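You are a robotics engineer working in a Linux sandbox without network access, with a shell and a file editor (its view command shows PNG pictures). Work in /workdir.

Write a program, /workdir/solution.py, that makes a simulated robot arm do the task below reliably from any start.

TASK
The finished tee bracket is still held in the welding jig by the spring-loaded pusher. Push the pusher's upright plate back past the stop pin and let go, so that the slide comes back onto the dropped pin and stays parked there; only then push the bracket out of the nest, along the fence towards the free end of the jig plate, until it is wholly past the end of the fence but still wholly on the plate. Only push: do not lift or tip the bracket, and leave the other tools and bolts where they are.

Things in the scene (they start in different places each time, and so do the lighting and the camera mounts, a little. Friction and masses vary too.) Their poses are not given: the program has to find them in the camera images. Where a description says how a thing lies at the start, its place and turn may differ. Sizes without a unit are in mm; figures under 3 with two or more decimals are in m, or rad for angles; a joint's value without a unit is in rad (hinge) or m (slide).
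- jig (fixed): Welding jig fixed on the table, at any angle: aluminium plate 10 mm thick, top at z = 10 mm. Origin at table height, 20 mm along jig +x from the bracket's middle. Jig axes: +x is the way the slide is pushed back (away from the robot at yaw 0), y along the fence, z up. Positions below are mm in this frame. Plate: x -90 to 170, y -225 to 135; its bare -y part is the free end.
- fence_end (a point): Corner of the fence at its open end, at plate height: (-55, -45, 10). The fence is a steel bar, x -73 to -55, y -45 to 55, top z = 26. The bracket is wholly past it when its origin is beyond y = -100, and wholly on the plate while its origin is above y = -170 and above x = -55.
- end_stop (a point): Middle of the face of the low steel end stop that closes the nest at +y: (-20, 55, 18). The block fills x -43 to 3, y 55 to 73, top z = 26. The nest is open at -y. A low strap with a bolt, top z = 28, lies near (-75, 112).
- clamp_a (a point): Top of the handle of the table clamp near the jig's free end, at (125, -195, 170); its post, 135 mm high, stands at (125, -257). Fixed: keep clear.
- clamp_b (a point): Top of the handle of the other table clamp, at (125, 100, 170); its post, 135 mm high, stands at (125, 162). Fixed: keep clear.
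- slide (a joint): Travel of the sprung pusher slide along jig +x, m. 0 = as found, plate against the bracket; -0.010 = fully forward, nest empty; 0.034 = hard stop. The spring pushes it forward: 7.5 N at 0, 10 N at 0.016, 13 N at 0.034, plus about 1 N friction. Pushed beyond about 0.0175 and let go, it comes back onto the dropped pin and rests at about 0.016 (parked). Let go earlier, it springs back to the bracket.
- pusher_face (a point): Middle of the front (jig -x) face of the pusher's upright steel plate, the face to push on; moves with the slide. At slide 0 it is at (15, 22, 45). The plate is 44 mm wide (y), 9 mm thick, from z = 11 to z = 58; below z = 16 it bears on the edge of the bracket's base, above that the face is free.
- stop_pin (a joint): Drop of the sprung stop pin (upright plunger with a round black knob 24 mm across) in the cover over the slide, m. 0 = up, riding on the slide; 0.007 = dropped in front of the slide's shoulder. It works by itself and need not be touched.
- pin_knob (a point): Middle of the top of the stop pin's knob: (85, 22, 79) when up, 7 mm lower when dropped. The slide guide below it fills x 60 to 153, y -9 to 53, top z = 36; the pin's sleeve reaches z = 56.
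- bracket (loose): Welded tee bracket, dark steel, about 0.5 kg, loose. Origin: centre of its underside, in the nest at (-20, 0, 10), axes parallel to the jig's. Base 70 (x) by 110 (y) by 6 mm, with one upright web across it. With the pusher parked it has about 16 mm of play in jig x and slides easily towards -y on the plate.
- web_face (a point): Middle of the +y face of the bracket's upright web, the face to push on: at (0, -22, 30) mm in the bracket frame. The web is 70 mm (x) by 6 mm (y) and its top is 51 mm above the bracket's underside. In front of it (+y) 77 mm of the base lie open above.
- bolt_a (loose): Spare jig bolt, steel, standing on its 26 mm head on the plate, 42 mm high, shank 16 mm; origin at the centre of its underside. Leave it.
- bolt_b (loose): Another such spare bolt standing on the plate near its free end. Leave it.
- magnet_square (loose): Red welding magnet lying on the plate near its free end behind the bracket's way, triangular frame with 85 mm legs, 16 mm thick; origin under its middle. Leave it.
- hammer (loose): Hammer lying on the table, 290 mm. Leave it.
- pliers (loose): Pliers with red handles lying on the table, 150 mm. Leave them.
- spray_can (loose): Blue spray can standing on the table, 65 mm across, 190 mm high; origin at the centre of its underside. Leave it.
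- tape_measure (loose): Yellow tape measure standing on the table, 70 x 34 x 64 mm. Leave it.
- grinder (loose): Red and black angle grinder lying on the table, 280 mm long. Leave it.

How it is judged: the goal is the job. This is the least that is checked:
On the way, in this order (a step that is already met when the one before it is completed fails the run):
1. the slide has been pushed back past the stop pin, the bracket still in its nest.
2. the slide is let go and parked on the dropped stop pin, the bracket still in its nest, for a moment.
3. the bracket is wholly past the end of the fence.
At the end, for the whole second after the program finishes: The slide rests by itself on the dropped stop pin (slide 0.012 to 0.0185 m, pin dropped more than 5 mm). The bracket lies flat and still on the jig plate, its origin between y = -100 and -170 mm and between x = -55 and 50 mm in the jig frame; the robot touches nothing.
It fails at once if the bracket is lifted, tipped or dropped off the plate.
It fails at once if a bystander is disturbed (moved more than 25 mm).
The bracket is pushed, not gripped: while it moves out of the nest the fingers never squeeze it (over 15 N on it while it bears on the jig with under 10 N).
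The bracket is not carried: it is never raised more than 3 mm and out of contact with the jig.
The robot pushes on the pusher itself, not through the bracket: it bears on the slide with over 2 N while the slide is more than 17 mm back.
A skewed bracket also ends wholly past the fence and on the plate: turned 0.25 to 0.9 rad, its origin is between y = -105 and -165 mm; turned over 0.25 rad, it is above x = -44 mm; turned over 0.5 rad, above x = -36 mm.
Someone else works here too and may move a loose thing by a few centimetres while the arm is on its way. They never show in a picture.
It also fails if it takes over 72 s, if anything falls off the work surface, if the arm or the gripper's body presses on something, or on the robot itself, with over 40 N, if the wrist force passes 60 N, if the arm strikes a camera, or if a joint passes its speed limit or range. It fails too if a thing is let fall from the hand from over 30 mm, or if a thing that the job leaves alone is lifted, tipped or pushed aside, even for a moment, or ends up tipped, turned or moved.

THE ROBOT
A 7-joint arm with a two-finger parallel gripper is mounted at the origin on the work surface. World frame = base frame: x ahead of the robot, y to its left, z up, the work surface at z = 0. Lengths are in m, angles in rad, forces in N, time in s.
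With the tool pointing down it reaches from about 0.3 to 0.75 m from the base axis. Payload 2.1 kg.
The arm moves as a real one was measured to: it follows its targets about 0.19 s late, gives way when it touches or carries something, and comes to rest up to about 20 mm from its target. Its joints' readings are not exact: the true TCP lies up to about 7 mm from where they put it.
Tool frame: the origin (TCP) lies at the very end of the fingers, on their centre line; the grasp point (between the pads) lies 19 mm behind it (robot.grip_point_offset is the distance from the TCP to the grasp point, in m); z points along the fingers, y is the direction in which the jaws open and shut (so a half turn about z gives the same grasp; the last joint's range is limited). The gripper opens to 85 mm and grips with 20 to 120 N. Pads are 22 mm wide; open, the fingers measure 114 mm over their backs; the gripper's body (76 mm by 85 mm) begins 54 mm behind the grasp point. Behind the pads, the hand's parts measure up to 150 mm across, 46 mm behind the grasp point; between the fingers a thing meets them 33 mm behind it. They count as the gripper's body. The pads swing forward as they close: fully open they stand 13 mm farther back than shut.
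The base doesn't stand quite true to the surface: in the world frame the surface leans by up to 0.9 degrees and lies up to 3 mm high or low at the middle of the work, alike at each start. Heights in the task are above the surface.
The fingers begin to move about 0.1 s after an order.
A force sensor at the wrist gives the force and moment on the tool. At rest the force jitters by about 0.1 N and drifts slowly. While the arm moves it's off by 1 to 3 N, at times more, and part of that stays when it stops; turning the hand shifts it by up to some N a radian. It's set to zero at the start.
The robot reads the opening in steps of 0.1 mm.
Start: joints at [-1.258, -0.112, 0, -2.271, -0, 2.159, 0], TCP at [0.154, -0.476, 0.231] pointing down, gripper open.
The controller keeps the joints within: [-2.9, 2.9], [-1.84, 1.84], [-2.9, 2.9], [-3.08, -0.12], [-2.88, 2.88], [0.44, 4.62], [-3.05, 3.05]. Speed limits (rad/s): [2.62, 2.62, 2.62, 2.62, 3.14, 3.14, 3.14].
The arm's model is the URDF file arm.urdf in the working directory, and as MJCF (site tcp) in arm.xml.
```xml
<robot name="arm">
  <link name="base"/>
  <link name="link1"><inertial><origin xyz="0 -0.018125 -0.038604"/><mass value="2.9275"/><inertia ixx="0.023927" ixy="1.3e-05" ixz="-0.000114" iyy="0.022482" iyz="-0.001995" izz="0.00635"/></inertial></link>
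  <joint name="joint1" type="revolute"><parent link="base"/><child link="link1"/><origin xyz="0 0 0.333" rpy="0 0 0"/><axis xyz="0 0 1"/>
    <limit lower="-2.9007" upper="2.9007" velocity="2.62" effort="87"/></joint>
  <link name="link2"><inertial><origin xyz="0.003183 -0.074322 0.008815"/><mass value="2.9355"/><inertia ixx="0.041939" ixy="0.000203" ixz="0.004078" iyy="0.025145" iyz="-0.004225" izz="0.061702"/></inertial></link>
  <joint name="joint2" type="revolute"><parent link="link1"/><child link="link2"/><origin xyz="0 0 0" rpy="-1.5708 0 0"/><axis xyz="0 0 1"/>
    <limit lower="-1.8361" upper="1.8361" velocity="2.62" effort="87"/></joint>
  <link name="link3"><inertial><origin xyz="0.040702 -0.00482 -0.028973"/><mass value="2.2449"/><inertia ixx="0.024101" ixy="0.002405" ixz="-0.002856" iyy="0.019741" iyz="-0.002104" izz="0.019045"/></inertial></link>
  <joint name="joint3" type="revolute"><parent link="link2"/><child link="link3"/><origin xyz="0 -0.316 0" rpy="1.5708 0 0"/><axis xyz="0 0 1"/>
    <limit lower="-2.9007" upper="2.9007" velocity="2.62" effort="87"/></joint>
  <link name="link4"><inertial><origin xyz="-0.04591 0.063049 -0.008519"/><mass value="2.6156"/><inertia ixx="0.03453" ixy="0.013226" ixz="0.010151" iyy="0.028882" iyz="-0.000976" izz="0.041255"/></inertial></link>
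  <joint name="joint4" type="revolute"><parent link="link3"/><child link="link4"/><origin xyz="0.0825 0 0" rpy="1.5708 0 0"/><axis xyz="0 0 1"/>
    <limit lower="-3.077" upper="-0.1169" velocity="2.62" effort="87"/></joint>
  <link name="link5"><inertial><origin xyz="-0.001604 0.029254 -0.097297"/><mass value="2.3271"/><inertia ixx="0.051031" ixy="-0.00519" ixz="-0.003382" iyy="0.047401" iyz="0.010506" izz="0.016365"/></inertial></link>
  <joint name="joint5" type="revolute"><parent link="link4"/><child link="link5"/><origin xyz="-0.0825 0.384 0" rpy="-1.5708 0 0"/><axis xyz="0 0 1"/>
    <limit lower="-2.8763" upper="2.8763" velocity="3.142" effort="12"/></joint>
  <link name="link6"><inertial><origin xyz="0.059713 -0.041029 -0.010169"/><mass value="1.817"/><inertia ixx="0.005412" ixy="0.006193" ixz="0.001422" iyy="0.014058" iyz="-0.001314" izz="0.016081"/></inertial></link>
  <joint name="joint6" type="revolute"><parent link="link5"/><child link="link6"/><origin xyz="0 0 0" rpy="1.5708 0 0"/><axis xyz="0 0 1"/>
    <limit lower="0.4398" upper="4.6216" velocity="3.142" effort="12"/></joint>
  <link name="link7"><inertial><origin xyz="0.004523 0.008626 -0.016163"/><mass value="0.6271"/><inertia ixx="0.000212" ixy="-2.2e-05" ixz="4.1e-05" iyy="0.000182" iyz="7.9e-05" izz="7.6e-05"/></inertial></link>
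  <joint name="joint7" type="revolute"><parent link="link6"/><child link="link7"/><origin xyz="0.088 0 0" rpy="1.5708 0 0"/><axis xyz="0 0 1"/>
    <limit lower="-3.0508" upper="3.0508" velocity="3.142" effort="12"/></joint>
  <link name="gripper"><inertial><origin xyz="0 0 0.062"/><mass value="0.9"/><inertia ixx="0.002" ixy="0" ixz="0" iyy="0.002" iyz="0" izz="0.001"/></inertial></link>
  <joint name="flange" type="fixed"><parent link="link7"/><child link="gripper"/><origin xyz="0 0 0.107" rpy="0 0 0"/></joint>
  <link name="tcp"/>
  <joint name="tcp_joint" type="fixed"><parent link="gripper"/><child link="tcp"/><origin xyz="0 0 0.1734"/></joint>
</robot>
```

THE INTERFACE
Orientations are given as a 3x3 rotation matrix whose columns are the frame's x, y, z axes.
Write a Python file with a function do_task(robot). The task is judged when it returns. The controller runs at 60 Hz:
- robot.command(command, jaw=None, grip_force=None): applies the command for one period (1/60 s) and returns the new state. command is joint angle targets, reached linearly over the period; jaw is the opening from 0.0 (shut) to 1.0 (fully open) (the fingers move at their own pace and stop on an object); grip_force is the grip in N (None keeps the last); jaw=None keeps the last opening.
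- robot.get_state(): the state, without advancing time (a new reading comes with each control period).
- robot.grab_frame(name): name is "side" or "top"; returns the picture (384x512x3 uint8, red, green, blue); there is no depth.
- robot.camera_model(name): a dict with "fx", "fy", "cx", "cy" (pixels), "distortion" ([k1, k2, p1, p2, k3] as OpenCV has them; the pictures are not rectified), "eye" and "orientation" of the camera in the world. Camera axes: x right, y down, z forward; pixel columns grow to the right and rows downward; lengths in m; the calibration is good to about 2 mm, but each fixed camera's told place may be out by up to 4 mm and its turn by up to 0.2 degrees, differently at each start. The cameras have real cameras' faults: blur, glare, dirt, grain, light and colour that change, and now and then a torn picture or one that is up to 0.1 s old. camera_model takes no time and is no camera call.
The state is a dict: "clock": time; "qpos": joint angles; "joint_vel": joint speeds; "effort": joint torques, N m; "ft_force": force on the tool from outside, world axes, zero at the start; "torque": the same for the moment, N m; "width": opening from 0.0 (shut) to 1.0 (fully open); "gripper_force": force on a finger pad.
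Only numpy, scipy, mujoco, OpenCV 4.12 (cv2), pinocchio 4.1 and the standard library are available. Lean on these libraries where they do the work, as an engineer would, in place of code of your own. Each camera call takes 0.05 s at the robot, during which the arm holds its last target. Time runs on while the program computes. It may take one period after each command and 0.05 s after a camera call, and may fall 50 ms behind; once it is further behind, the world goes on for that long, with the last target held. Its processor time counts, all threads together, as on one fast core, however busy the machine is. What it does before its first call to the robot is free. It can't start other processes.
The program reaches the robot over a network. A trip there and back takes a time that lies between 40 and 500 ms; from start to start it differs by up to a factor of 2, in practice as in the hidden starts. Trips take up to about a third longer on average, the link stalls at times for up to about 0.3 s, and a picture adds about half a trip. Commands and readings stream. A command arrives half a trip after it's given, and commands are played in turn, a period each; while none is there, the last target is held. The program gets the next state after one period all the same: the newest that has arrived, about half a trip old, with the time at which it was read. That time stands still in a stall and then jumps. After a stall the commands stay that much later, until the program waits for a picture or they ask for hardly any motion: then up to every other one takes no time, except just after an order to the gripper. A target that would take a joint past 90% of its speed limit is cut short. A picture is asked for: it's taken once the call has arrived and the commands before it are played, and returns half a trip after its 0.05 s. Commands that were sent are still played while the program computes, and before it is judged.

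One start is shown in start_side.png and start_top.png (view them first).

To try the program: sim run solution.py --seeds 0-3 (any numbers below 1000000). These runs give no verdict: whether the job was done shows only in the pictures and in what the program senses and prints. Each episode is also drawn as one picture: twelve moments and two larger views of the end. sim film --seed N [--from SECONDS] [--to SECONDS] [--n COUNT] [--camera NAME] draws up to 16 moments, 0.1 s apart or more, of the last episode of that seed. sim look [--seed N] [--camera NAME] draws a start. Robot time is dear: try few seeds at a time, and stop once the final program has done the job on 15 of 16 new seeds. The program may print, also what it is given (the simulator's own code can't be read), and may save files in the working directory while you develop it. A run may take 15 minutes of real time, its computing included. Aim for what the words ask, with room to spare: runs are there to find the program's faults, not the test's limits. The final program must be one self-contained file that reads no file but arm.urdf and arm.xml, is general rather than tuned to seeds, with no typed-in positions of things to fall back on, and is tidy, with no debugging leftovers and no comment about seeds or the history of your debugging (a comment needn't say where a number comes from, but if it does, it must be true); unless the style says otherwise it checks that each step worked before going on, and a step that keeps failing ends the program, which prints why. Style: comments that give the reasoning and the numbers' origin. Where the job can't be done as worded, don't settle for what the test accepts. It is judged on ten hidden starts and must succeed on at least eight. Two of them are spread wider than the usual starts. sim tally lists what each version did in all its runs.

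View /workdir/start_side.png

View /workdir/start_top.png

```bash
cd /workdir; ls -la; cat arm.xml; sim --help; nproc; python -V
```

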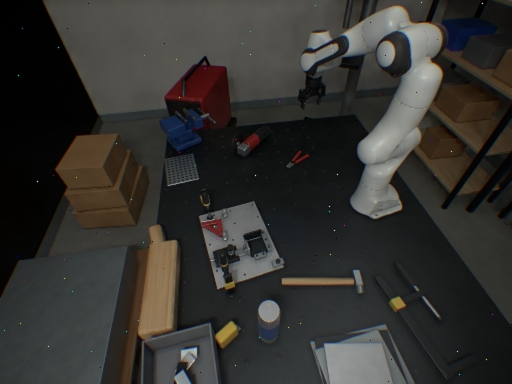

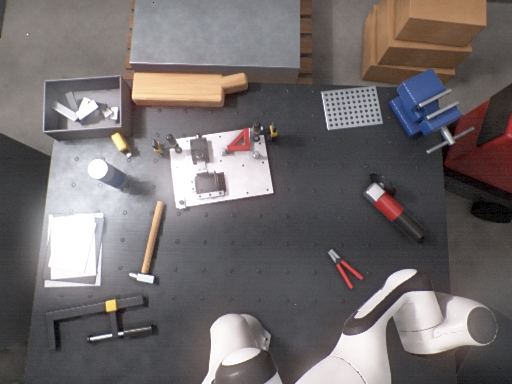

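```text
total 516
drwxr-xr-x  3 agent agent   4096 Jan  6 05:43 .
drwxr-xr-x 23 root  root    4096 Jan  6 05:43 ..
-rw-r--r--  1 agent agent   3548 Jan  1  1970 arm.urdf
-rw-r--r--  1 agent agent   2521 Jan  1  1970 arm.xml
drwxr-xr-x  2 agent agent   4096 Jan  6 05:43 pics
-rw-r--r--  1 agent agent 221633 Jan  1  1970 start_side.png
-rw-r--r--  1 agent agent 280109 Jan  1  1970 start_top.png
<mujoco model="arm">
  <compiler angle="radian" eulerseq="XYZ"/>
  <worldbody>
    <body name="link1" pos="0 0 0.333" euler="0 0 0">
      <joint name="joint1" axis="0 0 1" range="-2.9007 2.9007" armature="0.0796"/>
      <inertial pos="0 -0.018125 -0.038604" mass="2.9275" fullinertia="0.023927 0.022482 0.00635 1.3e-05 -0.000114 -0.001995"/>
      <body name="link2" pos="0 0 0" euler="-1.5708 0 0">
        <joint name="joint2" axis="0 0 1" range="-1.8361 1.8361" armature="0.0638"/>
        <inertial pos="0.003183 -0.074322 0.008815" mass="2.9355" fullinertia="0.041939 0.025145 0.061702 0.000203 0.004078 -0.004225"/>
        <body name="link3" pos="0 -0.316 0" euler="1.5708 0 0">
          <joint name="joint3" axis="0 0 1" range="-2.9007 2.9007" armature="0.0486"/>
          <inertial pos="0.040702 -0.00482 -0.028973" mass="2.2449" fullinertia="0.024101 0.019741 0.019045 0.002405 -0.002856 -0.002104"/>
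          <body name="link4" pos="0.0825 0 0" euler="1.5708 0 0">
            <joint name="joint4" axis="0 0 1" range="-3.077 -0.1169" armature="0.003"/>
            <inertial pos="-0.04591 0.063049 -0.008519" mass="2.6156" fullinertia="0.03453 0.028882 0.041255 0.013226 0.010151 -0.000976"/>
            <body name="link5" pos="-0.0825 0.384 0" euler="-1.5708 0 0">
              <joint name="joint5" axis="0 0 1" range="-2.8763 2.8763" armature="0.0366"/>
              <inertial pos="-0.001604 0.029254 -0.097297" mass="2.3271" fullinertia="0.051031 0.047401 0.016365 -0.00519 -0.003382 0.010506"/>
              <body name="link6" pos="0 0 0" euler="1.5708 0 0">
                <joint name="joint6" axis="0 0 1" range="0.4398 4.6216" armature="0.018"/>
                <inertial pos="0.059713 -0.041029 -0.010169" mass="1.817" fullinertia="0.005412 0.014058 0.016081 0.006193 0.001422 -0.001314"/>
                <body name="link7" pos="0.088 0 0" euler="1.5708 0 0">
                  <joint name="joint7" axis="0 0 1" range="-3.0508 3.0508" armature="0.0182"/>
                  <inertial pos="0.004523 0.008626 -0.016163" mass="0.6271" fullinertia="0.000212 0.000182 7.6e-05 -2.2e-05 4.1e-05 7.9e-05"/>
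                  <body name="gripper" pos="0 0 0.107" euler="0 0 0">
                    <inertial pos="0 0 0.062" mass="0.9" diaginertia="0.002 0.002 0.001"/>
                    <site name="tcp" pos="0 0 0.1734"/>
                  </body>
                </body>
              </body>
            </body>
          </body>
        </body>
      </body>
    </body>
  </worldbody>
</mujoco>usage: sim [-h] {run,look,film,tally} ...

positional arguments:
  {run,look,film,tally}

options:
  -h, --help            show this help message and exit
4
Python 3.13.15
```

```bash
cd /workdir; sim run --help; sim look --help; sim film --help; sim tally --help; ls pics; python -c "
import cv2,numpy as np
t=cv2.imread('start_top.png');s=cv2.imread('start_side.png')
a=cv2.resize(t[100:230,140:300],None,fx=6,fy=6,interpolation=cv2.INTER_CUBIC);b=cv2.resize(s[175:305,160:320],None,fx=6,fy=6,interpolation=cv2.INTER_CUBIC)
cv2.imwrite('/tmp/z.png',np.vstack([a,b]))"
```

View /tmp/z.png

```text
usage: sim run [-h] [--seeds SEEDS] [--film] program

positional arguments:
  program

options:
  -h, --help     show this help message and exit
  --seeds SEEDS
  --film
usage: sim look [-h] [--seed SEED] [--camera CAMERA]

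options:
  -h, --help       show this help message and exit
  --seed SEED
  --camera CAMERA
usage: sim film [-h] [--seed SEED] [--from START] [--to STOP] [--n N]
                [--camera CAMERA]

options:
  -h, --help       show this help message and exit
  --seed SEED
  --from START
  --to STOP
  --n N
  --camera CAMERA
usage: sim tally [-h] [program]

positional arguments:
  program

options:
  -h, --help  show this help message and exit
```

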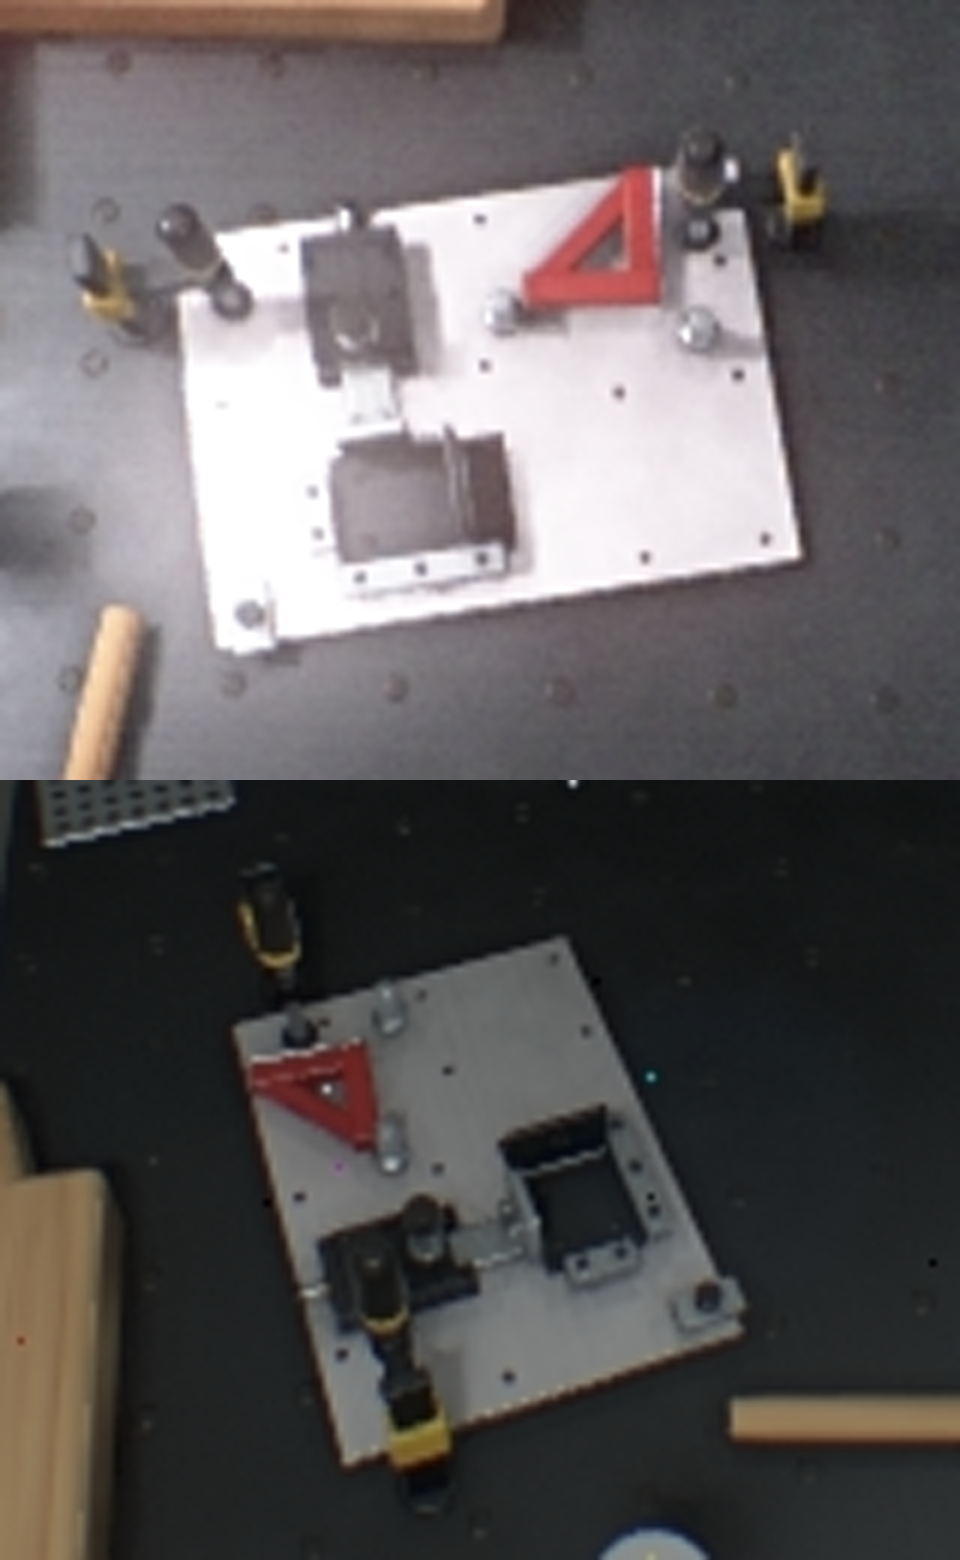

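```bash
cd /workdir; time sim look --seed 1; ls -la pics; sim look --seed 2 --camera top; ls pics
```

```text
picture: /workdir/pics/look_1.png
total 252
drwxr-xr-x 2 agent agent   4096 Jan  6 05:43 .
drwxr-xr-x 3 agent agent   4096 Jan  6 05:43 ..
-rw-r--r-- 1 agent agent 248428 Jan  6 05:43 look_1.png
picture: /workdir/pics/look_2.png
look_1.png
look_2.png

real	0m2.740s
user	0m0.026s
sys	0m0.004s
```

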